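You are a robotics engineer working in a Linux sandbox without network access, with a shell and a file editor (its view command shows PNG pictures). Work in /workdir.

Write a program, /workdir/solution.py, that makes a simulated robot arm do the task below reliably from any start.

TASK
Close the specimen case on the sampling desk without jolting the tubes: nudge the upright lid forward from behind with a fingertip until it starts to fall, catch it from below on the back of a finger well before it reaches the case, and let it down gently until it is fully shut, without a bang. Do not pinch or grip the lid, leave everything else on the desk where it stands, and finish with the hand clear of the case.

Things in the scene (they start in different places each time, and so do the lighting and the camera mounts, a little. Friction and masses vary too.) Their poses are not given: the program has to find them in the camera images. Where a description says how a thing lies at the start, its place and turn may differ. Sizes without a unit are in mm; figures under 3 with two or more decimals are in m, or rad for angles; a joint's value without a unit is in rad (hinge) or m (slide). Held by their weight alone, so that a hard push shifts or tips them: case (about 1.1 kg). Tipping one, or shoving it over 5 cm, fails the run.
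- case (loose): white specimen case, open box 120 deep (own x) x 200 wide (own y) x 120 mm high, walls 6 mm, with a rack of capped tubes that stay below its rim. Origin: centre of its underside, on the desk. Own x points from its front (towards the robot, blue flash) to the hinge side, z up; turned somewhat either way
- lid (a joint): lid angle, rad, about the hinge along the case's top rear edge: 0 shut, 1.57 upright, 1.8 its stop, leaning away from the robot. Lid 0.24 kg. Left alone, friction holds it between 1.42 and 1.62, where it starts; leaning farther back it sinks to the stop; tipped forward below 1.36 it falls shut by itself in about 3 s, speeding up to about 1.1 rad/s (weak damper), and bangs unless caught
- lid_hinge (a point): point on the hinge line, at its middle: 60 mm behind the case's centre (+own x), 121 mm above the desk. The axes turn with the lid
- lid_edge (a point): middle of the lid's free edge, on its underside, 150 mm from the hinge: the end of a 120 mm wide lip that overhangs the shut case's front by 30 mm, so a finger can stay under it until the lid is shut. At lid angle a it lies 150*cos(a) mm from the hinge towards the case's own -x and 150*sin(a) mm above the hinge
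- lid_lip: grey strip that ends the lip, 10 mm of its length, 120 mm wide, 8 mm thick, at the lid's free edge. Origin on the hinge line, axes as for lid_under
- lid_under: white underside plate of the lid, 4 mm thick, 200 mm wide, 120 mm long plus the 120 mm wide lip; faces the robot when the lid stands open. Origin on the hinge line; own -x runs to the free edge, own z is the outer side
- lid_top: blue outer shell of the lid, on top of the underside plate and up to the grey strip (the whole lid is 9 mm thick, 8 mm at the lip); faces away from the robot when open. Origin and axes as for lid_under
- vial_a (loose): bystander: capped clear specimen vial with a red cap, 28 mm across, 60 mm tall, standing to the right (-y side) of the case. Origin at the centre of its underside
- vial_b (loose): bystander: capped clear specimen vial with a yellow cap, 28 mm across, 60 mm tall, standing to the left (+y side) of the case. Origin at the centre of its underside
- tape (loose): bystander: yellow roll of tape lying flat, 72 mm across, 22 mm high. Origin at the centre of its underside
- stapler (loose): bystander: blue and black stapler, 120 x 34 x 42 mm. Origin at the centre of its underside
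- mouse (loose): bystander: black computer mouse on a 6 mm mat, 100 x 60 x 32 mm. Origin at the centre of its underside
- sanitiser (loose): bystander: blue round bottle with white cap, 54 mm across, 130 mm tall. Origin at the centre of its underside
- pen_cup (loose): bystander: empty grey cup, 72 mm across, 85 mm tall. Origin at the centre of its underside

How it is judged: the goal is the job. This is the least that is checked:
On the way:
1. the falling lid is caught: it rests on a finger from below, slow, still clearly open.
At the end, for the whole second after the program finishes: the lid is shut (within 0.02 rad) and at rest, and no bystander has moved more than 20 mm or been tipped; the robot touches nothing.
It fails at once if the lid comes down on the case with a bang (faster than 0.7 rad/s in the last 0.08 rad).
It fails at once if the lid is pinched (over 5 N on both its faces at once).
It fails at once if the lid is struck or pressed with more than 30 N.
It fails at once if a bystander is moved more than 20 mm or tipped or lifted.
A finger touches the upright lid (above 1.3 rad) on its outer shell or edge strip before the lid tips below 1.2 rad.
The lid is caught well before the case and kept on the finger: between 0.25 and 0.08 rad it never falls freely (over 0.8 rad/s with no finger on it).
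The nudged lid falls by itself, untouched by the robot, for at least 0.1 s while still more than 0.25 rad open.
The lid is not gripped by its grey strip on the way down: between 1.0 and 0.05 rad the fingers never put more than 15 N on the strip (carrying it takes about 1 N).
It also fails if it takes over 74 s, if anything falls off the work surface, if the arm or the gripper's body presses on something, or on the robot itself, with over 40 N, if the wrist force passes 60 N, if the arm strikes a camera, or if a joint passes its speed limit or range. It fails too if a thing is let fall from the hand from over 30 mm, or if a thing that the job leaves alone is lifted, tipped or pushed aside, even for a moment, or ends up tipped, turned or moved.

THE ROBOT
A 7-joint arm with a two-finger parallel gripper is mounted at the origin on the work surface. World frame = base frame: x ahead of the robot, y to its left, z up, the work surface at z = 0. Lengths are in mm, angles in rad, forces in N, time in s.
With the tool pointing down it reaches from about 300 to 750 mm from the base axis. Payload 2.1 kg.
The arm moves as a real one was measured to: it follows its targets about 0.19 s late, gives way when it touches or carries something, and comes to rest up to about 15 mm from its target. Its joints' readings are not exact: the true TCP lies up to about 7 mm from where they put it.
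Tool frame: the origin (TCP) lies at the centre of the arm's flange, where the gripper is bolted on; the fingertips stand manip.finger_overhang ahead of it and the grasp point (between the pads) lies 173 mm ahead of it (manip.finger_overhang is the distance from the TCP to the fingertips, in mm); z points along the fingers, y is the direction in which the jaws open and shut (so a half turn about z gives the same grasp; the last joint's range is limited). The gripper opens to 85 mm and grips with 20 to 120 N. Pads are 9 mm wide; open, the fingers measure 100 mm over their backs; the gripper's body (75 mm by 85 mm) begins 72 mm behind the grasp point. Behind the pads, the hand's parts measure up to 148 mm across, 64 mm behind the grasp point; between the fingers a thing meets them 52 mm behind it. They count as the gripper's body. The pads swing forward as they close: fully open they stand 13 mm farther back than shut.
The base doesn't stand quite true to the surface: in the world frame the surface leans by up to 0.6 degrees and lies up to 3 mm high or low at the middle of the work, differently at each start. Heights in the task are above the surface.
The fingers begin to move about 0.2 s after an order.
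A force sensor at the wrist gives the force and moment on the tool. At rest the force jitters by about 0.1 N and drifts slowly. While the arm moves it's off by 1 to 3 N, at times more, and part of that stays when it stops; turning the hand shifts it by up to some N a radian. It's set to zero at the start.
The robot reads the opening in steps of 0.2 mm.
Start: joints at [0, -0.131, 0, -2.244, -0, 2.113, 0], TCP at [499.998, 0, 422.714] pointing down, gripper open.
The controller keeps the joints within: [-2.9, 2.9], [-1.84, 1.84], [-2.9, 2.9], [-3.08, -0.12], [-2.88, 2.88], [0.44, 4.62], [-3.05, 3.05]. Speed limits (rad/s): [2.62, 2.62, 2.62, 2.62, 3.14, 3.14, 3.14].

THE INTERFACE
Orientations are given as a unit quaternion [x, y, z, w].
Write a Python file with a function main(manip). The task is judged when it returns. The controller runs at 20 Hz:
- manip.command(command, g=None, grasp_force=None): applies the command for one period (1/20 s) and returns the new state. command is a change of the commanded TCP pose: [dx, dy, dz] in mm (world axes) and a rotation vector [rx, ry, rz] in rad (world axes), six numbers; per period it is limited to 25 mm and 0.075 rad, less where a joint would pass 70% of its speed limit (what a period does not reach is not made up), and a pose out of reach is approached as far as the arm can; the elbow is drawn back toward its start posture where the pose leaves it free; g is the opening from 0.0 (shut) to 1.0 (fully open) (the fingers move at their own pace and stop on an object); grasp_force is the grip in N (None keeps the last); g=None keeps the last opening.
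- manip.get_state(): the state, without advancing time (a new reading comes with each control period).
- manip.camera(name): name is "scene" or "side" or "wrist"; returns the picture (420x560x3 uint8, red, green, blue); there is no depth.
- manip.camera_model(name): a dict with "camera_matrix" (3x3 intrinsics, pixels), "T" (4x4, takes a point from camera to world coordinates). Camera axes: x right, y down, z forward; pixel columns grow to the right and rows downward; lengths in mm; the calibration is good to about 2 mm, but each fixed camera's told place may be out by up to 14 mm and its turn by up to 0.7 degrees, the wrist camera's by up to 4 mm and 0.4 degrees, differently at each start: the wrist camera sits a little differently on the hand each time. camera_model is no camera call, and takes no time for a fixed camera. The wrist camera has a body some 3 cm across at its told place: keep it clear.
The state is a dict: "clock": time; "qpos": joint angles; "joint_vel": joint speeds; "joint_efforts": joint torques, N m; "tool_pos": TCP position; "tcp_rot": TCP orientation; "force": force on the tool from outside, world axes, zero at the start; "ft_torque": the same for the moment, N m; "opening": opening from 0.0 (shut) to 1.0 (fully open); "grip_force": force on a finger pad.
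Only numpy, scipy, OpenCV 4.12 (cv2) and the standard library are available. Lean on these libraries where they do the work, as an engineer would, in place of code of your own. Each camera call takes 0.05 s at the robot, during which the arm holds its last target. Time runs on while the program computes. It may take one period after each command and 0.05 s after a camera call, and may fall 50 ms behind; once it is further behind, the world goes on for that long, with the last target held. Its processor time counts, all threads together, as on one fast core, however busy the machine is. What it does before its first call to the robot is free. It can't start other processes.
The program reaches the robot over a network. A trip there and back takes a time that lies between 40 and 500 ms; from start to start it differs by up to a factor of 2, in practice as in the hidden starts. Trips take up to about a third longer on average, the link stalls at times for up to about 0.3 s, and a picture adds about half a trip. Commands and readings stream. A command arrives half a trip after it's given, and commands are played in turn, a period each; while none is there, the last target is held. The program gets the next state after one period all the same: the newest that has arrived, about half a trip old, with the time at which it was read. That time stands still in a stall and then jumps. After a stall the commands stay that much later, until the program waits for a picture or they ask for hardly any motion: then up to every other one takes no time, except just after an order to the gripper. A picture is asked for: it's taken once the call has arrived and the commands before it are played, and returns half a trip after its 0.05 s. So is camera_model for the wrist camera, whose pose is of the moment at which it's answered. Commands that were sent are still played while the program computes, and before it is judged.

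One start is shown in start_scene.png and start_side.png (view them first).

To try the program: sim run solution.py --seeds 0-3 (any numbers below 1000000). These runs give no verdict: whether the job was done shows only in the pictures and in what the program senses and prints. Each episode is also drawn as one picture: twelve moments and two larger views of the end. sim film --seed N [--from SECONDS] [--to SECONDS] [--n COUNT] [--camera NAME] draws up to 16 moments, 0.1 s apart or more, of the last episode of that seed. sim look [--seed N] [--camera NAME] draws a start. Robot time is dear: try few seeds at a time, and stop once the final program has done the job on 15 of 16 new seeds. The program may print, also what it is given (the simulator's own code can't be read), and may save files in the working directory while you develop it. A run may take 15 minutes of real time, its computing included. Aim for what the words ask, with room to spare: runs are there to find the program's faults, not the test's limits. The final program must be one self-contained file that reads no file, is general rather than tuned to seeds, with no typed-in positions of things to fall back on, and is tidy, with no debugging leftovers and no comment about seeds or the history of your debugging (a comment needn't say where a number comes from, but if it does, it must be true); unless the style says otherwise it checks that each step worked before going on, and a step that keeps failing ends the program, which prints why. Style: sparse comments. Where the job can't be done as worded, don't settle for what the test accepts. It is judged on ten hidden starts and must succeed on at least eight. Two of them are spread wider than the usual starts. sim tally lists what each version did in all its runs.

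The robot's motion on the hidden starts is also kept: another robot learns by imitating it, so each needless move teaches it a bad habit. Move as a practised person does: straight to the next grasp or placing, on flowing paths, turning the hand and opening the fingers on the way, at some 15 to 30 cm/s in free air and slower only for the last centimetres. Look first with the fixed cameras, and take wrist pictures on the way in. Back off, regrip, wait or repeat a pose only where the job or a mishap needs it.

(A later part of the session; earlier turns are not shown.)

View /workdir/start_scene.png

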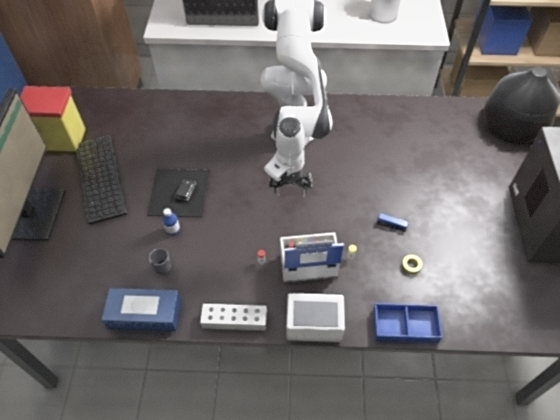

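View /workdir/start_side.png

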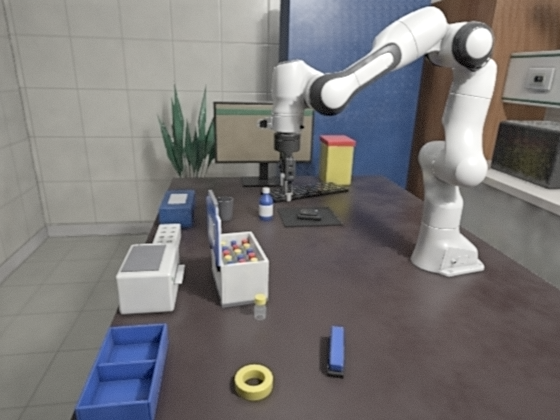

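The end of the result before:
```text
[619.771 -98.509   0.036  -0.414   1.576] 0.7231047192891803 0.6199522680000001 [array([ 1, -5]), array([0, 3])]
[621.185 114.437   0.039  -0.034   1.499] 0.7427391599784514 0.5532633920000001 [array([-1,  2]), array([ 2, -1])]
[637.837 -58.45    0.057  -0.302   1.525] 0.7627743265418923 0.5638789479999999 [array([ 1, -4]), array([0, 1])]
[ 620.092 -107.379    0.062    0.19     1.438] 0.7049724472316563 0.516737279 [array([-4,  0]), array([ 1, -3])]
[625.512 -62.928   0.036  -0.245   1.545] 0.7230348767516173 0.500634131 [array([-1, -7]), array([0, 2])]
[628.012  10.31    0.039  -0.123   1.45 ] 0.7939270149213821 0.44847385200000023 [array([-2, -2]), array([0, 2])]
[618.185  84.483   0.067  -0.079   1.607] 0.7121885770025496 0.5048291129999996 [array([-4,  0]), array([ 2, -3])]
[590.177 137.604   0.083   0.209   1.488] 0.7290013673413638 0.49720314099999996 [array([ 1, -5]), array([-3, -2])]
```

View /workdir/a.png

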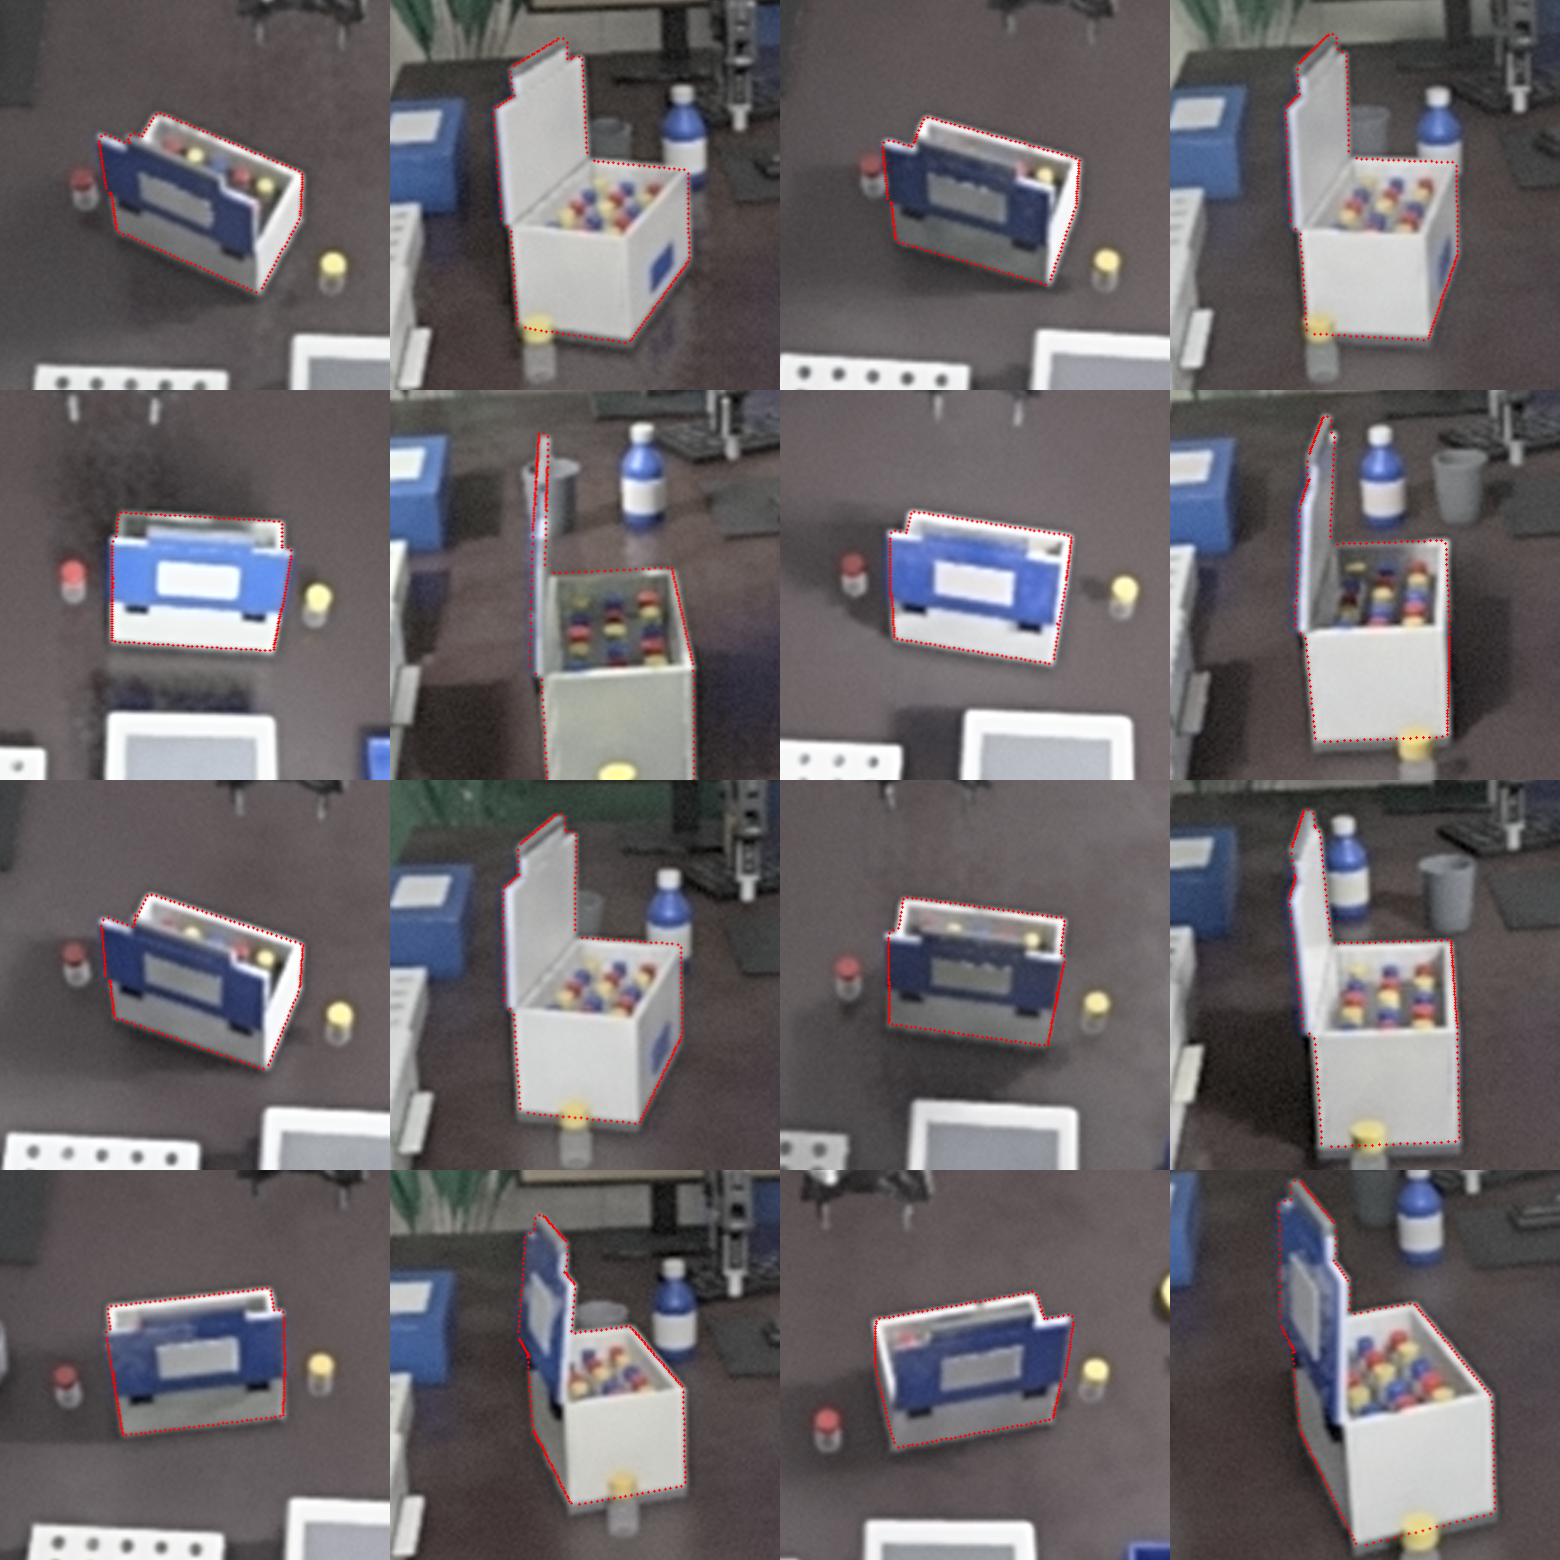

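```bash
cd /workdir; cat > logwrap.py <<'E'

_main = main
def main(manip):
    import pickle
    log = []
    class M:
        finger_overhang = manip.finger_overhang
        def command(s, c, g=None, grasp_force=None):
            r = manip.command(c, g, grasp_force); log.append(('cmd', np.array(c), r)); return r
        def get_state(s): return manip.get_state()
        def camera(s, n):
            r = manip.camera(n); log.append(('img', n, r, manip.get_state())); return r
        def camera_model(s, n):
            r = manip.camera_model(n); log.append(('model', n, r, manip.get_state())); return r
    log.append(('start', manip.get_state()))
    global fit_case
    _fit = fit_case
    def fit_case(*a, **k):
        r = _fit(*a, **k); log.append(('fit', r)); return r
    try: _main(M())
    finally:
        name = 'data/run_%d.pkl' % int(manip.camera_model('side')['T'][0, 3] * 1000)
        pickle.dump(log, open(name, 'wb')); print(name)
E
cat > m1.py <<'E'

from scipy.interpolate import PchipInterpolator
def pose_of(s): return frame(Rotation.from_quat(s['tcp_rot']).as_rotvec(), s['tool_pos'])
def main(manip):
    V=[]
    for n in('scene','side'):
        m=manip.camera_model(n);V.append(View(manip.camera(n),m['camera_matrix'],m['T']))
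    case,sc=find_case(*V);print(case,sc)
    dy=case[3]-np.arctan2(case[1],case[0]);s=1 if dy>0 else -1
    sk=s*np.clip(.68-.8*abs(dy),0.1,1)
    TIP=frame((0,0,0),(0,0,manip.finger_overhang));B=part_frames(case)[0]
    def pose(u,v,ph):
        t=np.radians(ph);z=np.array([np.sin(t)*np.cos(sk),np.sin(sk),-np.cos(t)*np.cos(sk)]);y=-s*np.array([np.cos(t),0,np.sin(t)])
        T=np.eye(4);T[:3]=np.c_[np.cross(y,z),y,z,HINGE+(-u,0,v)];return B@T
    cur=[pose_of(manip.get_state())];off=np.zeros(3)
    def send(T):
        T=T@np.linalg.inv(TIP);T[:3,3]+=off
        c=np.r_[T[:3,3]-cur[0][:3,3],Rotation.from_matrix(T[:3,:3]@cur[0][:3,:3].T).as_rotvec()];cur[0]=T
        return manip.command(c,0.0,20)
    A=cur[0]@TIP;H=pose(-22,185,22);rv=Rotation.from_matrix(H[:3,:3]@A[:3,:3].T).as_rotvec()
    for t in np.linspace(0,1,37)[1:]:
        k=t*t*(3-2*t);T=frame(rv*k,0)@A;T[:3,3]=A[:3,3]+(H[:3,3]-A[:3,3])*(k,k,1-(1-k)**3);send(T)
    manip.camera('wrist');manip.camera_model('wrist');manip.camera('wrist');manip.camera('side')
    e=H[:3,3]-(pose_of(manip.get_state())@TIP)[:3,3];print('err',e)
    def run(W):
        W=np.array(W,float);f=PchipInterpolator(W[:,0],W[:,1:])
        for t in np.arange(.05,W[-1,0]+.01,.05):
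            off[:]+=(e-off)*.2;send(pose(*f(t)))
    run([(0,-22,185,22),(.7,-36,140,22),(1.9,22,135,22),(2.1,40,160,26),(2.35,100,135,37),(2.6,140,85,47),(2.9,116,68,52)])
    for i in range(5): manip.camera('side')
    manip.camera('wrist')
    run([(0,116,68,52),(.9,137,25,55),(2,142,-17,57)])
    manip.camera('side');manip.camera('wrist')
    run([(0,142,-17,57),(.6,160,-22,57),(1.3,210,0,57)])
    manip.camera('side');manip.camera('wrist')
E
cat vis.py m1.py logwrap.py > dev.py; sim run dev.py --seeds 0-1
```

```text
seed 0: ran (16.09 s, 0.38 s of it while the program computed)
  peaks (forces smoothed over 0.04 s; joint_speed as a share of its limit): {'wrist_N': 2.87, 'joint_speed': 0.62}
  printed:
    [ 6.19770887e+02 -9.85094155e+01  3.56703176e-02 -4.14315480e-01
      1.57559045e+00] 0.7231047192891803
    err [ 5.44285687 -2.6021308   1.95443787]
    data/run_655798.pkl
seed 1: ran (15.83 s, 0.38 s of it while the program computed)
  peaks (forces smoothed over 0.04 s; joint_speed as a share of its limit): {'wrist_N': 2.81, 'joint_speed': 0.61}
  printed:
    [ 6.21184792e+02  1.14437142e+02  3.93344326e-02 -3.39386745e-02
      1.49922557e+00] 0.7427391599784514
    err [6.34744601 0.64011873 1.72993064]
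    data/run_677109.pkl
seed 0 drawn, picture: /workdir/pics/film_10_0.png
seed 1 drawn, picture: /workdir/pics/film_10_1.png
2 run
```

View /workdir/pics/film_10_0.png

```bash
cd /workdir; cat > show.py <<'E'
import pickle,sys,cv2,numpy as np
o=[]
for f in sys.argv[1:]:
    L=pickle.load(open('data/run_%s.pkl'%f,'rb'))
    w=[e[2] for e in L if e[0]=='img' and e[1]=='wrist'];s=[e[2][120:330,160:440] for e in L if e[0]=='img' and e[1]=='side']
    print([(e[1],e[3]['clock']) for e in L if e[0] in('img',)])
    o+=[np.hstack(w[1:5]),np.hstack(s[1:9])]
cv2.imwrite('a.png',np.vstack(o)[...,::-1])
E
python3 show.py 655798 677109
cat > trk.py <<'E'
import pickle,sys,numpy as np
from scipy.spatial.transform import Rotation as R
np.set_printoptions(precision=1,suppress=True,linewidth=200)
L=pickle.load(open('data/run_%s.pkl'%sys.argv[1],'rb'))
s=L[0][1];p=s['tool_pos'].copy();r=R.from_quat(s['tcp_rot'])
c=[e[1][0] for e in L if e[0]=='fit'][:2][-1]
def uv(p,r):
    t=R.from_euler('z',-c[3]).apply(p+r.apply([0,0,191.4])-c[:3]);return np.array([60-t[0],t[2]-121,t[1]])
for e in L:
    if e[0]=='cmd':
        p=p+e[1][:3];r=R.from_rotvec(e[1][3:])*r;s=e[2]
    elif e[0] in('img','model'): s=e[3]
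    else: continue
    print(e[0],'%.3f'%s['clock'],uv(p,r),uv(s['tool_pos'],R.from_quat(s['tcp_rot'])),s['force'],1000*(R.from_quat(s['tcp_rot'])*r.inv()).as_rotvec(),'%.2f'%s['opening'])
E
python3 trk.py 677109
```

View /workdir/a.png

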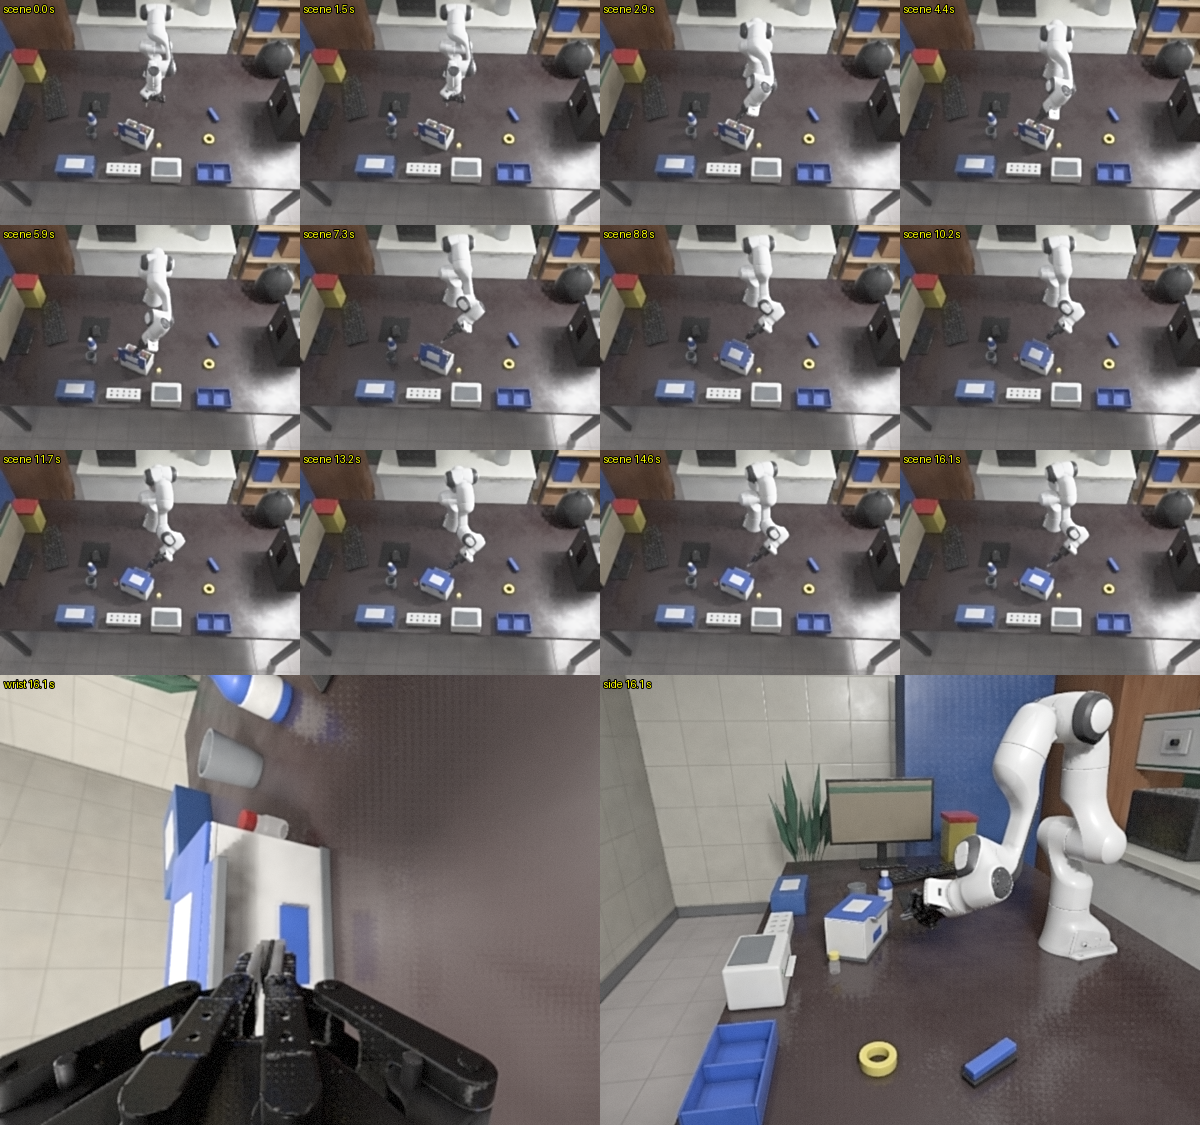

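```text
[('scene', 0.2667), ('side', 0.6583), ('wrist', 3.3417), ('wrist', 3.9583), ('side', 4.3917), ('side', 7.7), ('side', 8.1), ('side', 8.5), ('side', 8.9), ('side', 9.2667), ('wrist', 9.6333), ('side', 12.1083), ('wrist', 12.5167), ('side', 14.275), ('wrist', 14.65)]
[('scene', 0.2667), ('side', 0.6917), ('wrist', 3.2667), ('wrist', 3.85), ('side', 4.2583), ('side', 7.575), ('side', 7.95), ('side', 8.3667), ('side', 8.7667), ('side', 9.1167), ('wrist', 9.5167), ('side', 11.9333), ('wrist', 12.35), ('side', 14.0667), ('wrist', 14.4333)]
model 0.000 [ 176.7  110.8 -118.5] [ 176.7  110.8 -118.5] [0. 0. 0.] [0. 0. 0.] 1.00
img 0.267 [ 176.7  110.8 -118.5] [ 176.7  110.8 -118.4] [-0.1  0.1 -0. ] [-0. -0.  0.] 1.00
model 0.267 [ 176.7  110.8 -118.5] [ 176.7  110.8 -118.4] [-0.1  0.1 -0. ] [-0. -0.  0.] 1.00
img 0.692 [ 176.7  110.8 -118.5] [ 176.6  110.8 -118.5] [-0. -0.  0.] [ 0.  -0.1 -0.1] 1.00
cmd 1.100 [ 176.2  111.3 -118.2] [ 176.7  110.8 -118.4] [-0.1 -0.1  0. ] [ 1.5 -0.3 -3.1] 1.00
cmd 1.150 [ 174.9  112.7 -117.4] [ 176.7  110.8 -118.5] [0.  0.1 0. ] [  6.   -1.  -12.3] 1.00
cmd 1.242 [ 172.8  115.1 -116.1] [ 176.7  110.8 -118.4] [0.1 0.  0.1] [ 13.3  -2.2 -27.3] 1.00
cmd 1.292 [ 169.9  118.2 -114.4] [ 176.7  110.8 -118.5] [-0.   0.3  0.2] [ 23.1  -3.8 -47.6] 1.00
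cmd 1.325 [ 166.2  121.9 -112.2] [ 176.7  110.8 -118.4] [-0.3  0.4  0. ] [ 35.4  -5.7 -72.7] 1.00
cmd 1.375 [ 162.   126.1 -109.7] [ 176.7  110.8 -118.5] [-0.1  0.2  0. ] [  49.9   -8.1 -102.7] 1.00
cmd 1.442 [ 157.1  130.7 -106.8] [ 176.7  110.8 -118.4] [-0.1  0.   0.1] [  66.5  -10.8 -136.7] 1.00
cmd 1.467 [ 151.6  135.5 -103.5] [ 176.7  110.8 -118.5] [ 0.1  0.2 -0. ] [  85.   -13.7 -174.9] 1.00
cmd 1.542 [145.6 140.4 -99.9] [ 176.3  111.3 -118.2] [-0.1 -0.1 -0.4] [ 105.2  -17.9 -215.2] 0.94
cmd 1.592 [139.2 145.3 -96.1] [ 175.2  112.3 -117.4] [-1.   1.  -1.4] [ 126.3  -23.5 -254.4] 0.86
cmd 1.625 [132.4 150.2 -92. ] [ 173.9  113.4 -116.9] [-0.9  0.5 -1.4] [ 147.6  -29.5 -295.1] 0.80
cmd 1.675 [125.2 154.8 -87.7] [ 171.2  115.7 -115.8] [-1.7  0.2 -0.6] [ 166.6  -37.2 -329.8] 0.71
cmd 1.725 [117.7 159.2 -83.3] [ 168.4  118.7 -114.2] [-1.6 -0.8 -0.8] [ 183.8  -43.  -361.3] 0.62
cmd 1.758 [109.9 163.3 -78.6] [ 166.3  121.2 -112.8] [-1.6 -0.8 -0.7] [ 203.1  -47.2 -398.8] 0.56
cmd 1.808 [101.9 167.  -73.9] [ 162.9  125.4 -110.1] [-1.1  1.2  0.8] [ 217.4  -50.6 -425.3] 0.48
cmd 1.892 [ 93.8 170.3 -69.1] [ 155.7  133.8 -104.6] [-0.8 -0.3  1.6] [ 218.4  -52.6 -424. ] 0.33
cmd 1.933 [ 85.6 173.2 -64.2] [ 151.5  138.3 -101.3] [ 1.9  1.  -0.7] [ 231.4  -55.4 -448. ] 0.26
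cmd 1.975 [ 77.3 175.7 -59.2] [146.9 142.9 -97.9] [-0.2  0.9  0.6] [ 243.4  -57.9 -470.1] 0.18
cmd 2.025 [ 69.1 177.8 -54.3] [140.9 148.3 -93.5] [-0.5  0.  -0.5] [ 250.6  -59.8 -482.2] 0.10
cmd 2.067 [ 60.9 179.6 -49.4] [135.5 152.7 -89.8] [-0.4  0.8  0.2] [ 260.2  -61.9 -499.4] 0.02
cmd 2.142 [ 52.7 181.  -44.6] [125.2 160.  -82.7] [ 0.3  3.5 -0.3] [ 252.4  -61.6 -479.7] 0.00
cmd 2.192 [ 44.8 182.2 -39.8] [117.8 164.3 -77.9] [ 2.2  3.2 -0.8] [ 254.8  -62.2 -481.9] 0.00
cmd 2.242 [ 37.  183.  -35.2] [110.1 168.1 -73.1] [ 3.   2.1 -0.8] [ 255.6  -62.3 -481.1] 0.00
cmd 2.292 [ 29.5 183.7 -30.7] [102.1 171.4 -68.2] [2.4 1.6 2. ] [ 255.1  -62.  -477.3] 0.00
cmd 2.333 [ 22.3 184.2 -26.4] [ 95.4 173.6 -64. ] [0.5 0.8 1.3] [ 258.5  -62.1 -482.1] 0.00
cmd 2.350 [ 15.5 184.5 -22.3] [ 92.8 174.4 -62.3] [0.5 1.7 1.5] [ 273.7  -63.9 -511.5] 0.00
cmd 2.400 [  9.  184.7 -18.5] [ 84.7 176.4 -57.5] [ 0.9 -0.5  2.5] [ 269.9  -62.7 -501.5] 0.00
cmd 2.433 [  3.1 184.8 -14.9] [ 79.3 177.6 -54.4] [-0.8 -1.1  0.3] [ 272.9  -62.6 -505.9] 0.00
cmd 2.533 [ -2.4 184.9 -11.7] [ 62.7 180.1 -45. ] [-0.4  2.9  0.8] [ 238.2  -56.2 -432.1] 0.00
cmd 2.583 [ -7.3 185.   -8.8] [ 54.4 180.9 -40.3] [ 1.   3.  -0.1] [ 228.6  -54.1 -410.7] 0.00
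cmd 2.642 [-11.6 185.   -6.2] [ 45.2 181.5 -35. ] [1.6 1.7 1.2] [ 212.7  -50.3 -377.7] 0.00
cmd 2.692 [-15.2 185.   -4.1] [ 37.9 181.8 -30.6] [0.5 0.4 1.3] [ 198.7  -46.1 -351.3] 0.00
cmd 2.725 [-18.1 185.   -2.3] [ 33.2 182.  -27.9] [ 0.9 -0.7  1.2] [ 191.2  -43.4 -338.4] 0.00
cmd 2.792 [-20.2 185.   -1.1] [ 24.6 182.  -22.6] [-0.   1.5  2.1] [ 164.5  -35.6 -290.5] 0.00
cmd 2.842 [-21.5 185.   -0.3] [ 18.8 182.1 -18.9] [1.1 1.  0.1] [ 144.7  -29.5 -256.2] 0.00
cmd 2.892 [-22. 185.   0.] [ 13.6 182.2 -15.4] [-0.4  2.4  0.3] [ 123.3  -23.  -218.9] 0.00
img 3.267 [-22. 185.   0.] [-12.7 181.6  -0.4] [ 0.4  1.9 -0.8] [ 24.8   4.8 -36.4] 0.00
model 3.500 [-22. 185.   0.] [-15.2 182.6  -0.7] [-0.   1.8 -0.3] [ 16.    8.1 -22.5] 0.00
img 3.850 [-22. 185.   0.] [-15.7 183.3  -0.9] [ 0.3  2.  -0.5] [ 15.3   8.3 -20.5] 0.00
img 4.258 [-22. 185.   0.] [-15.7 183.3  -0.9] [ 0.2  1.7 -0.5] [ 15.2   8.4 -20.4] 0.00
cmd 4.300 [-25.4 181.    0.2] [-15.7 183.3  -0.8] [-0.1  1.9 -0.4] [ 15.3   8.3 -20.4] 0.00
cmd 4.342 [-28.4 176.9   0.3] [-15.7 183.3  -0.8] [ 0.2  1.8 -0.6] [ 15.3   8.3 -20.3] 0.00
cmd 4.392 [-30.9 172.7   0.4] [-15.7 183.3  -0.9] [ 0.   1.8 -0.5] [ 15.2   8.3 -20.4] 0.00
cmd 4.442 [-33.1 168.6   0.5] [-15.7 183.3  -0.8] [ 0.2  1.8 -0.4] [ 15.3   8.2 -20.4] 0.00
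cmd 4.500 [-35.  164.6   0.6] [-15.7 183.3  -0.8] [ 0.2  2.  -0.1] [ 15.3   8.3 -20.4] 0.00
cmd 4.542 [-36.6 160.7   0.6] [-15.7 183.3  -0.9] [-0.   1.9 -0.6] [ 15.3   8.3 -20.4] 0.00
cmd 4.608 [-37.9 157.    0.7] [-16.  183.1  -0.9] [0.  1.7 0.2] [ 15.2   8.  -20.3] 0.00
cmd 4.658 [-39.1 153.6   0.7] [-16.8 182.3  -0.9] [0.3 1.2 0.2] [ 15.2   7.2 -19.7] 0.00
cmd 4.700 [-40.  150.5   0.7] [-18.  181.1  -1. ] [ 0.2  0.7 -0.1] [ 15.2   6.4 -19.1] 0.00
cmd 4.758 [-40.7 147.8   0.8] [-20.2 178.1  -1.2] [0.4 0.8 0.7] [ 15.    5.7 -18. ] 0.00
cmd 4.808 [-41.3 145.5   0.8] [-22.3 174.6  -1.4] [0.  1.6 0.9] [ 14.5   5.8 -16.9] 0.00
cmd 4.850 [-41.7 143.7   0.8] [-24.2 171.1  -1.7] [0.9 1.6 0.8] [ 13.9   6.4 -15.8] 0.00
cmd 4.892 [-41.9 142.4   0.8] [-26.  167.3  -1.8] [ 0.4  1.2 -0.3] [ 13.2   7.2 -14.6] 0.00
cmd 4.942 [-42.  141.6   0.8] [-28.  162.7  -2.2] [0.4 1.2 0.1] [ 12.    8.8 -13.4] 0.00
cmd 5.008 [-41.9 141.2   0.8] [-30.2 157.   -2.3] [-0.4  1.3  0.3] [ 10.5  10.8 -11.7] 0.00
cmd 5.033 [-41.5 140.9   0.8] [-31.  155.   -2.3] [-0.2  1.   0.4] [  9.9  11.4 -11. ] 0.00
cmd 5.075 [-40.8 140.5   0.8] [-32.2 152.1  -2.4] [-0.5  1.8 -0.4] [ 8.9 12.1 -9.9] 0.00
cmd 5.150 [-39.8 140.1   0.8] [-34.  147.5  -2.5] [0.5 1.2 0.4] [ 6.8 13.2 -7.9] 0.00
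cmd 5.200 [-38.5 139.8   0.8] [-35.  145.1  -2.5] [-0.   1.7 -0.1] [ 5.3 13.5 -6.7] 0.00
cmd 5.250 [-37.  139.5   0.8] [-35.8 143.2  -2.5] [ 0.   2.1 -1.4] [ 3.8 13.6 -5.5] 0.00
cmd 5.292 [-35.2 139.2   0.8] [-36.3 142.   -2.6] [-0.3  1.1 -0.4] [ 2.5 13.5 -4.9] 0.00
cmd 5.342 [-33.3 138.9   0.9] [-36.8 141.   -2.7] [-0.1  1.3 -0.3] [ 0.9 13.2 -4.3] 0.00
cmd 5.392 [-31.1 138.6   0.9] [-37.1 140.5  -2.8] [-0.2  1.4 -0.6] [-0.8 12.6 -3.7] 0.00
cmd 5.458 [-28.7 138.4   0.9] [-37.5 140.5  -2.8] [ 0.1  1.2 -0.1] [-2.8 11.4 -3.2] 0.00
cmd 5.492 [-26.2 138.2   0.9] [-37.6 140.7  -2.8] [ 0.3  1.3 -0.1] [-3.9 10.9 -2.9] 0.00
cmd 5.558 [-23.5 137.9   0.9] [-37.7 141.1  -2.6] [0.8 1.3 0.1] [-5.8  9.6 -2.3] 0.00
cmd 5.608 [-20.6 137.7   0.9] [-37.8 141.4  -2.4] [-0.2  1.6  0.1] [-7.2  8.8 -1.8] 0.00
cmd 5.650 [-17.6 137.6   0.9] [-37.8 141.7  -2.2] [ 0.   1.5 -0.5] [-8.4  8.1 -1.3] 0.00
cmd 5.700 [-14.6 137.4   0.9] [-37.8 141.8  -1.8] [-0.2  1.3 -0.1] [-9.9  7.7 -0.6] 0.00
cmd 5.750 [-11.4 137.3   0.9] [-37.7 141.8  -1.4] [0.2 2.2 0.1] [-11.3   7.2   0.4] 0.00
cmd 5.800 [ -8.1 137.1   0.9] [-37.3 141.2  -0.9] [0.3 1.3 0.2] [-12.7   7.4   1.7] 0.00
cmd 5.842 [ -4.8 137.    0.9] [-36.9 140.5  -0.6] [0.6 1.3 0.2] [-13.8   7.5   2.4] 0.00
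cmd 5.892 [ -1.4 136.9   0.9] [-36.  139.5  -0.1] [-0.   1.7 -0.6] [-14.7   7.6   2.8] 0.00
cmd 5.942 [  2.  136.8   0.9] [-34.6 138.4   0.2] [-0.1  1.7 -0.3] [-15.5   8.1   3. ] 0.00
cmd 5.975 [  5.4 136.8   0.9] [-33.5 137.8   0.5] [-0.9  1.3 -0.4] [-15.9   8.3   3. ] 0.00
cmd 6.025 [  8.9 136.7   0.9] [-31.5 136.9   0.8] [ 0.5  1.3 -0.4] [-16.3   8.7   2.9] 0.00
cmd 6.108 [ 12.3 136.7   0.9] [-27.4 136.1   1.3] [ 0.2  2.5 -0.4] [-16.6   9.3   2.6] 0.00
cmd 6.158 [ 15.7 136.7   0.9] [-24.6 136.    1.4] [ 0.9  1.9 -0.7] [-16.6   9.5   2.3] 0.00
cmd 6.208 [ 19.2 140.6   0.9] [-21.5 135.9   1.7] [-0.1  2.   0.4] [-16.1  16.3   2. ] 0.00
cmd 6.258 [ 23.2 149.2   0.9] [-18.4 136.1   1.8] [0.3 2.3 0.5] [-15.2  33.1   1.5] 0.00
cmd 6.267 [ 27.9 157.8   0.9] [-17.8 136.    1.9] [0.9 1.6 0.1] [-14.4  55.7   1.3] -0.00
cmd 6.300 [ 33.7 161.7   0.9] [-15.7 136.1   2. ] [ 1.   1.3 -1. ] [-13.1  79.7   1. ] -0.00
cmd 6.400 [ 42.5 160.2   0.9] [ -9.2 136.2   2.2] [0.7 2.5 0.4] [-10.5 109.3   0.3] -0.00
cmd 6.442 [ 54.8 156.1   0.9] [ -6.3 136.2   2.2] [ 1.4  1.9 -0.4] [ -8.6 147.4  -0.3] -0.00
cmd 6.492 [ 68.7 150.3   0.9] [ -2.8 136.1   2.4] [ 1.2  0.8 -1.2] [ -6.3 190.2  -0.9] -0.00
cmd 6.558 [ 82.3 143.6   0.9] [  1.9 136.4   2.7] [ 0.6  2.2 -0.5] [ -3.1 233.   -2.2] -0.00
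cmd 6.592 [ 93.7 136.7   0.9] [  4.3 137.1   2.9] [ 0.3  1.3 -1.4] [ -0.1 271.   -3.6] -0.00
cmd 6.642 [104.  128.    0.9] [  7.4 139.9   3.3] [ 0.3  0.9 -1.1] [  3.  302.5  -5.4] -0.00
cmd 6.692 [114.7 116.5   0.9] [ 10.2 144.7   3.8] [-0.4 -0.2  1. ] [  4.6 328.8  -7. ] -0.00
cmd 6.758 [124.2 104.3   0.9] [ 14.4 152.3   4.6] [1.9 1.  1.7] [  5.1 338.1  -8.6] -0.00
cmd 6.783 [131.1  93.7   0.9] [ 16.3 154.8   4.9] [-0.1  2.2  0.4] [  5.6 357.3  -9.7] -0.00
cmd 6.833 [133.7  86.7   0.9] [ 21.5 158.4   5.5] [ 1.2  2.1 -1.1] [  4.  350.  -11.9] -0.00
cmd 6.900 [133.4  82.3   0.9] [ 31.6 159.1   6. ] [1.7 1.2 1. ] [ -0.4 319.3 -16. ] -0.00
cmd 6.942 [132.1  78.3   0.9] [ 40.  156.8   6.3] [-0.2  2.7  2.6] [ -3.1 305.  -18.4] -0.00
cmd 6.992 [129.6  74.8   0.9] [ 51.7 151.4   6.5] [0.5 1.3 1.1] [ -6.5 283.3 -20.7] -0.00
cmd 7.042 [125.3  72.1   0.9] [ 64.5 143.4   6.7] [1.6 2.8 1. ] [ -9.8 259.2 -21.9] -0.00
cmd 7.100 [118.8  70.3   0.9] [ 80.1 131.3   6.7] [-1.4  3.1  2. ] [-13.4 225.3 -22.4] -0.00
cmd 7.150 [109.7  69.7   0.9] [ 93.4 119.1   6.2] [-1.6  5.7  0.6] [-16.1 195.2 -21.9] -0.00
img 7.575 [109.7  69.7   0.9] [122.4  71.1  -2. ] [-0.8  1.2 -0.2] [-16.4  21.3 -11.3] -0.00
img 7.950 [109.7  69.7   0.9] [113.4  72.4  -2.3] [0.  1.3 0.2] [-13.4   7.7 -13.2] -0.00
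img 8.367 [109.7  69.7   0.9] [113.3  72.4  -2.3] [-0.3  1.2  0.5] [-13.2   7.3 -13.3] -0.00
img 8.767 [109.7  69.7   0.9] [113.4  72.4  -2.2] [0.1 1.1 0.4] [-13.2   7.4 -13.3] -0.00
img 9.117 [109.7  69.7   0.9] [113.4  72.4  -2.2] [-0.1  1.3  0.3] [-13.2   7.3 -13.2] -0.00
img 9.517 [109.7  69.7   0.9] [113.4  72.4  -2.3] [-0.1  1.4  0.4] [-13.3   7.4 -13.2] -0.00
cmd 9.600 [111.3  67.1   0.9] [113.3  72.4  -2.3] [0.1 1.3 0.4] [-13.1  10.8 -13.3] -0.00
cmd 9.658 [112.8  64.5   0.9] [113.3  72.4  -2.3] [-0.5  1.2  0.5] [-13.   14.3 -13.3] -0.00
cmd 9.708 [114.4  62.    0.9] [113.3  72.4  -2.2] [-0.1  1.4  0.3] [-12.8  17.6 -13.3] -0.00
cmd 9.758 [115.9  59.5   0.9] [113.4  72.4  -2.3] [-0.3  1.3  0.3] [-12.7  21.  -13.4] -0.00
cmd 9.800 [117.4  56.9   0.9] [113.4  72.4  -2.3] [-0.3  1.3  0.4] [-12.6  24.3 -13.4] -0.00
cmd 9.842 [118.8  54.5   0.9] [113.3  72.4  -2.3] [-0.1  1.4  0.5] [-12.4  27.5 -13.5] -0.00
cmd 9.892 [120.2  52.    0.9] [113.2  72.4  -2.2] [0.  1.1 0.5] [-12.1  29.8 -13.4] -0.00
cmd 9.942 [121.6  49.6   0.9] [113.   72.3  -2.2] [-0.4  1.4  0.1] [-11.5  31.1 -13.3] -0.00
cmd 10.000 [122.9  47.1   0.9] [112.8  71.8  -2.1] [0.1 1.6 0.1] [-10.8  31.7 -13.4] -0.00
cmd 10.050 [124.1  44.8   0.9] [112.5  70.9  -2. ] [0.8 1.8 1.3] [-10.   31.6 -13.4] -0.00
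cmd 10.092 [125.3  42.4   0.9] [112.4  69.7  -2.1] [0.9 1.6 0.5] [ -9.3  31.9 -13.6] -0.00
cmd 10.150 [126.3  40.1   0.9] [112.7  67.2  -2.4] [0.4 1.2 1.7] [ -8.6  31.5 -13.9] -0.00
cmd 10.200 [127.3  37.8   0.9] [113.5  64.5  -2.6] [0.5 1.8 1.5] [ -7.9  31.8 -14.1] -0.00
cmd 10.258 [128.2  35.5   0.9] [114.8  60.8  -2.7] [0.8 1.  1.4] [ -6.9  31.9 -14. ] -0.00
cmd 10.283 [129.   33.2   0.9] [115.4  59.2  -2.7] [1.1 0.5 0.6] [ -6.4  33.4 -13.9] -0.00
cmd 10.333 [129.7  31.    0.9] [116.8  56.   -2.6] [ 0.7  0.7 -0.1] [ -5.3  33.8 -13.3] -0.00
cmd 10.408 [130.2  28.9   0.9] [119.   51.3  -2.3] [ 0.  1. -0.] [ -3.7  33.3 -12.3] -0.00
cmd 10.433 [130.7  26.7   0.9] [119.7  49.8  -2.1] [-0.1  1.6  1.2] [ -3.   34.4 -11.9] -0.00
cmd 10.483 [131.1  24.6   0.9] [121.   46.9  -1.8] [0.9 1.2 0.5] [ -1.8  34.6 -11.1] -0.00
cmd 10.550 [131.4  22.5   0.9] [122.7  43.3  -1.3] [-0.2  0.6 -0.6] [-0.1 34.  -9.9] -0.00
cmd 10.608 [131.8  20.4   0.9] [124.   40.3  -1. ] [ 0.8  1.3 -0.6] [ 1.4 33.7 -9. ] -0.00
cmd 10.650 [132.2  18.3   0.9] [124.8  38.2  -0.8] [ 0.   1.3 -0.3] [ 2.5 34.1 -8.4] -0.00
cmd 10.700 [132.5  16.3   0.9] [125.7  35.8  -0.6] [-0.4  1.1  0.7] [ 3.7 34.3 -7.8] -0.00
cmd 10.758 [132.8  14.2   0.9] [126.7  33.1  -0.4] [-0.8  1.9 -0.6] [ 5.  34.1 -7.1] -0.00
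cmd 10.800 [133.1  12.2   0.9] [127.3  31.2  -0.2] [-0.9  2.3  0. ] [ 6.  34.6 -6.6] -0.00
cmd 10.850 [133.4  10.2   0.9] [127.9  28.9  -0.1] [-0.9  2.6  0.9] [ 7.  34.8 -6.1] -0.00
cmd 10.908 [133.7   8.3   0.9] [128.6  26.2   0.2] [0.2 1.9 0.7] [ 8.2 34.9 -5.5] -0.00
cmd 10.958 [134.    6.3   0.9] [129.1  23.9   0.4] [-0.2  1.9  1.5] [ 9.2 35.3 -5. ] -0.00
cmd 11.008 [134.3   4.4   0.9] [129.5  21.6   0.6] [-0.6  1.2  0.1] [10.3 35.6 -4.5] -0.00
cmd 11.050 [134.5   2.5   0.9] [129.9  19.8   0.8] [-0.9  1.6  1. ] [11.1 36.1 -4. ] -0.00
cmd 11.083 [134.7   0.6   0.9] [130.1  18.3   1. ] [-1.3  1.3  1.4] [11.8 36.9 -3.7] -0.00
cmd 11.133 [134.9  -1.3   0.9] [130.6  16.    1.2] [-0.3  1.7 -0.1] [12.7 37.1 -3.4] -0.00
cmd 11.158 [135.1  -3.1   0.9] [130.8  14.9   1.3] [ 0.   1.1 -0.5] [13.  37.8 -3.3] -0.00
cmd 11.200 [135.2  -4.9   0.9] [131.1  13.2   1.4] [-0.4  1.6  0.8] [13.3 37.9 -3.2] -0.00
cmd 11.275 [135.4  -6.7   0.9] [131.6  10.1   1.5] [-0.1  2.   0.2] [13.4 36.8 -3.3] -0.00
cmd 11.308 [135.5  -8.5   0.9] [131.9   8.7   1.6] [-0.4  2.3  0.4] [13.4 36.8 -3.3] -0.00
cmd 11.350 [135.6 -10.2   0.9] [132.2   7.1   1.6] [0.4 2.5 0.1] [13.4 36.6 -3.4] -0.00
cmd 11.442 [135.6 -11.9   0.9] [133.    3.4   1.8] [-0.3  0.5 -0.3] [13.2 34.7 -3.5] -0.00
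cmd 11.500 [135.7 -13.6   0.9] [133.4   1.2   1.9] [-0.2  1.2 -0.1] [13.1 33.9 -3.6] -0.00
cmd 11.550 [135.7 -15.3   0.9] [133.9  -0.8   1.9] [-0.2  1.1  0.8] [13.  33.3 -3.6] -0.00
img 11.933 [135.7 -15.3   0.9] [136.8 -14.6   1.1] [0.3 1.  0.6] [12.2 25.4 -4.5] -0.00
img 12.350 [135.7 -15.3   0.9] [137.6 -18.1   0.4] [0.1 1.1 0.4] [11.  25.  -5.4] -0.00
cmd 12.400 [136.3 -16.4   0.9] [137.6 -18.1   0.4] [-0.   1.1  0.5] [11.  25.  -5.4] -0.00
cmd 12.442 [137.2 -17.4   0.9] [137.6 -18.1   0.4] [-0.   1.2  0.5] [11.1 25.  -5.4] -0.00
cmd 12.475 [138.2 -18.2   0.9] [137.6 -18.1   0.3] [-0.2  1.3  0.6] [11.  25.  -5.5] -0.00
cmd 12.525 [139.5 -18.8   0.9] [137.6 -18.1   0.3] [-0.2  1.2  0.5] [11.  25.  -5.4] -0.00
cmd 12.600 [140.8 -19.3   0.9] [137.6 -18.1   0.3] [-0.2  1.3  0.7] [11.1 25.  -5.4] -0.00
cmd 12.642 [142.4 -19.7   0.9] [137.6 -18.1   0.4] [-0.3  1.3  0.5] [11.1 24.9 -5.4] -0.00
cmd 12.692 [144.  -19.9   0.9] [137.6 -18.1   0.4] [-0.3  1.5  0.9] [11.1 24.8 -5.4] -0.00
cmd 12.725 [145.8 -20.1   0.9] [137.6 -18.    0.4] [-0.3  1.2  0.6] [11.3 24.6 -5.5] -0.00
cmd 12.792 [147.6 -20.2   0.9] [137.7 -18.2   0.6] [-0.4  1.3  0.7] [11.8 24.2 -5.4] -0.00
cmd 12.833 [149.6 -20.3   0.9] [137.8 -18.5   0.8] [-0.   1.2  0.5] [12.2 23.9 -5.5] -0.00
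cmd 12.867 [151.6 -20.3   0.9] [138.  -18.8   1. ] [0.2 1.3 0.2] [12.5 23.7 -5.4] -0.00
cmd 12.942 [153.7 -20.3   0.9] [138.6 -19.6   1.6] [0.5 1.7 0.6] [12.8 23.  -5.3] -0.00
cmd 12.983 [155.9 -20.1   0.9] [139.1 -20.    2. ] [0.5 0.7 0.4] [12.7 22.7 -5.1] -0.00
cmd 13.033 [158.4 -19.7   0.9] [139.8 -20.7   2.4] [-0.1  1.4  0.9] [12.4 22.3 -4.7] -0.00
cmd 13.100 [161.1 -19.    0.9] [141.4 -21.5   2.8] [-0.3  2.   0.4] [11.9 22.  -4.1] -0.00
cmd 13.133 [164.  -18.1   0.9] [142.3 -21.9   3. ] [0.2 2.  1.1] [11.6 21.9 -3.7] -0.00
cmd 13.183 [167.2 -16.9   0.9] [143.8 -22.7   3.3] [-0.1  2.   0.6] [11.  21.7 -3.2] -0.00
cmd 13.250 [170.6 -15.5   0.9] [145.9 -23.7   3.6] [0.8 2.4 0.6] [10.1 21.6 -2.4] -0.00
cmd 13.300 [174.1 -13.9   0.9] [147.5 -24.5   3.8] [0.4 2.4 0.6] [ 9.3 21.6 -1.8] -0.00
cmd 13.350 [177.9 -12.1   0.9] [149.3 -25.4   4. ] [0.6 1.4 0. ] [ 8.3 21.6 -1.2] -0.00
cmd 13.350 [181.8 -10.2   0.9] [149.3 -25.4   4. ] [0.6 1.4 0. ] [ 8.3 21.6 -1.2] -0.00
cmd 13.392 [185.9  -8.    0.9] [150.7 -26.    4.1] [-0.3  2.  -0.3] [ 7.4 21.5 -0.5] -0.00
cmd 13.492 [190.2  -5.8   0.9] [154.4 -27.2   4.6] [-0.8  1.3  0. ] [ 4.9 21.1  1.6] -0.00
cmd 13.533 [194.5  -3.4   0.9] [156.1 -27.3   4.8] [-0.2  1.7 -0.4] [ 3.9 20.7  3. ] -0.00
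cmd 13.600 [199.1  -0.9   0.9] [159.  -26.7   5.2] [-0.1  0.7 -0.5] [ 2.4 19.5  5.6] -0.00
cmd 13.642 [203.7   1.7   0.9] [161.  -26.    5.5] [ 0.4  1.5 -0.9] [ 1.6 18.6  7.7] -0.00
img 14.067 [203.7   1.7   0.9] [190.5  -9.4   6.8] [-0.9  0.9  0.7] [8.3 8.  8.2] -0.00
img 14.433 [203.7   1.7   0.9] [196.   -4.5   5.6] [-0.4  1.6 -0.3] [12.5  4.   9.5] -0.00
```

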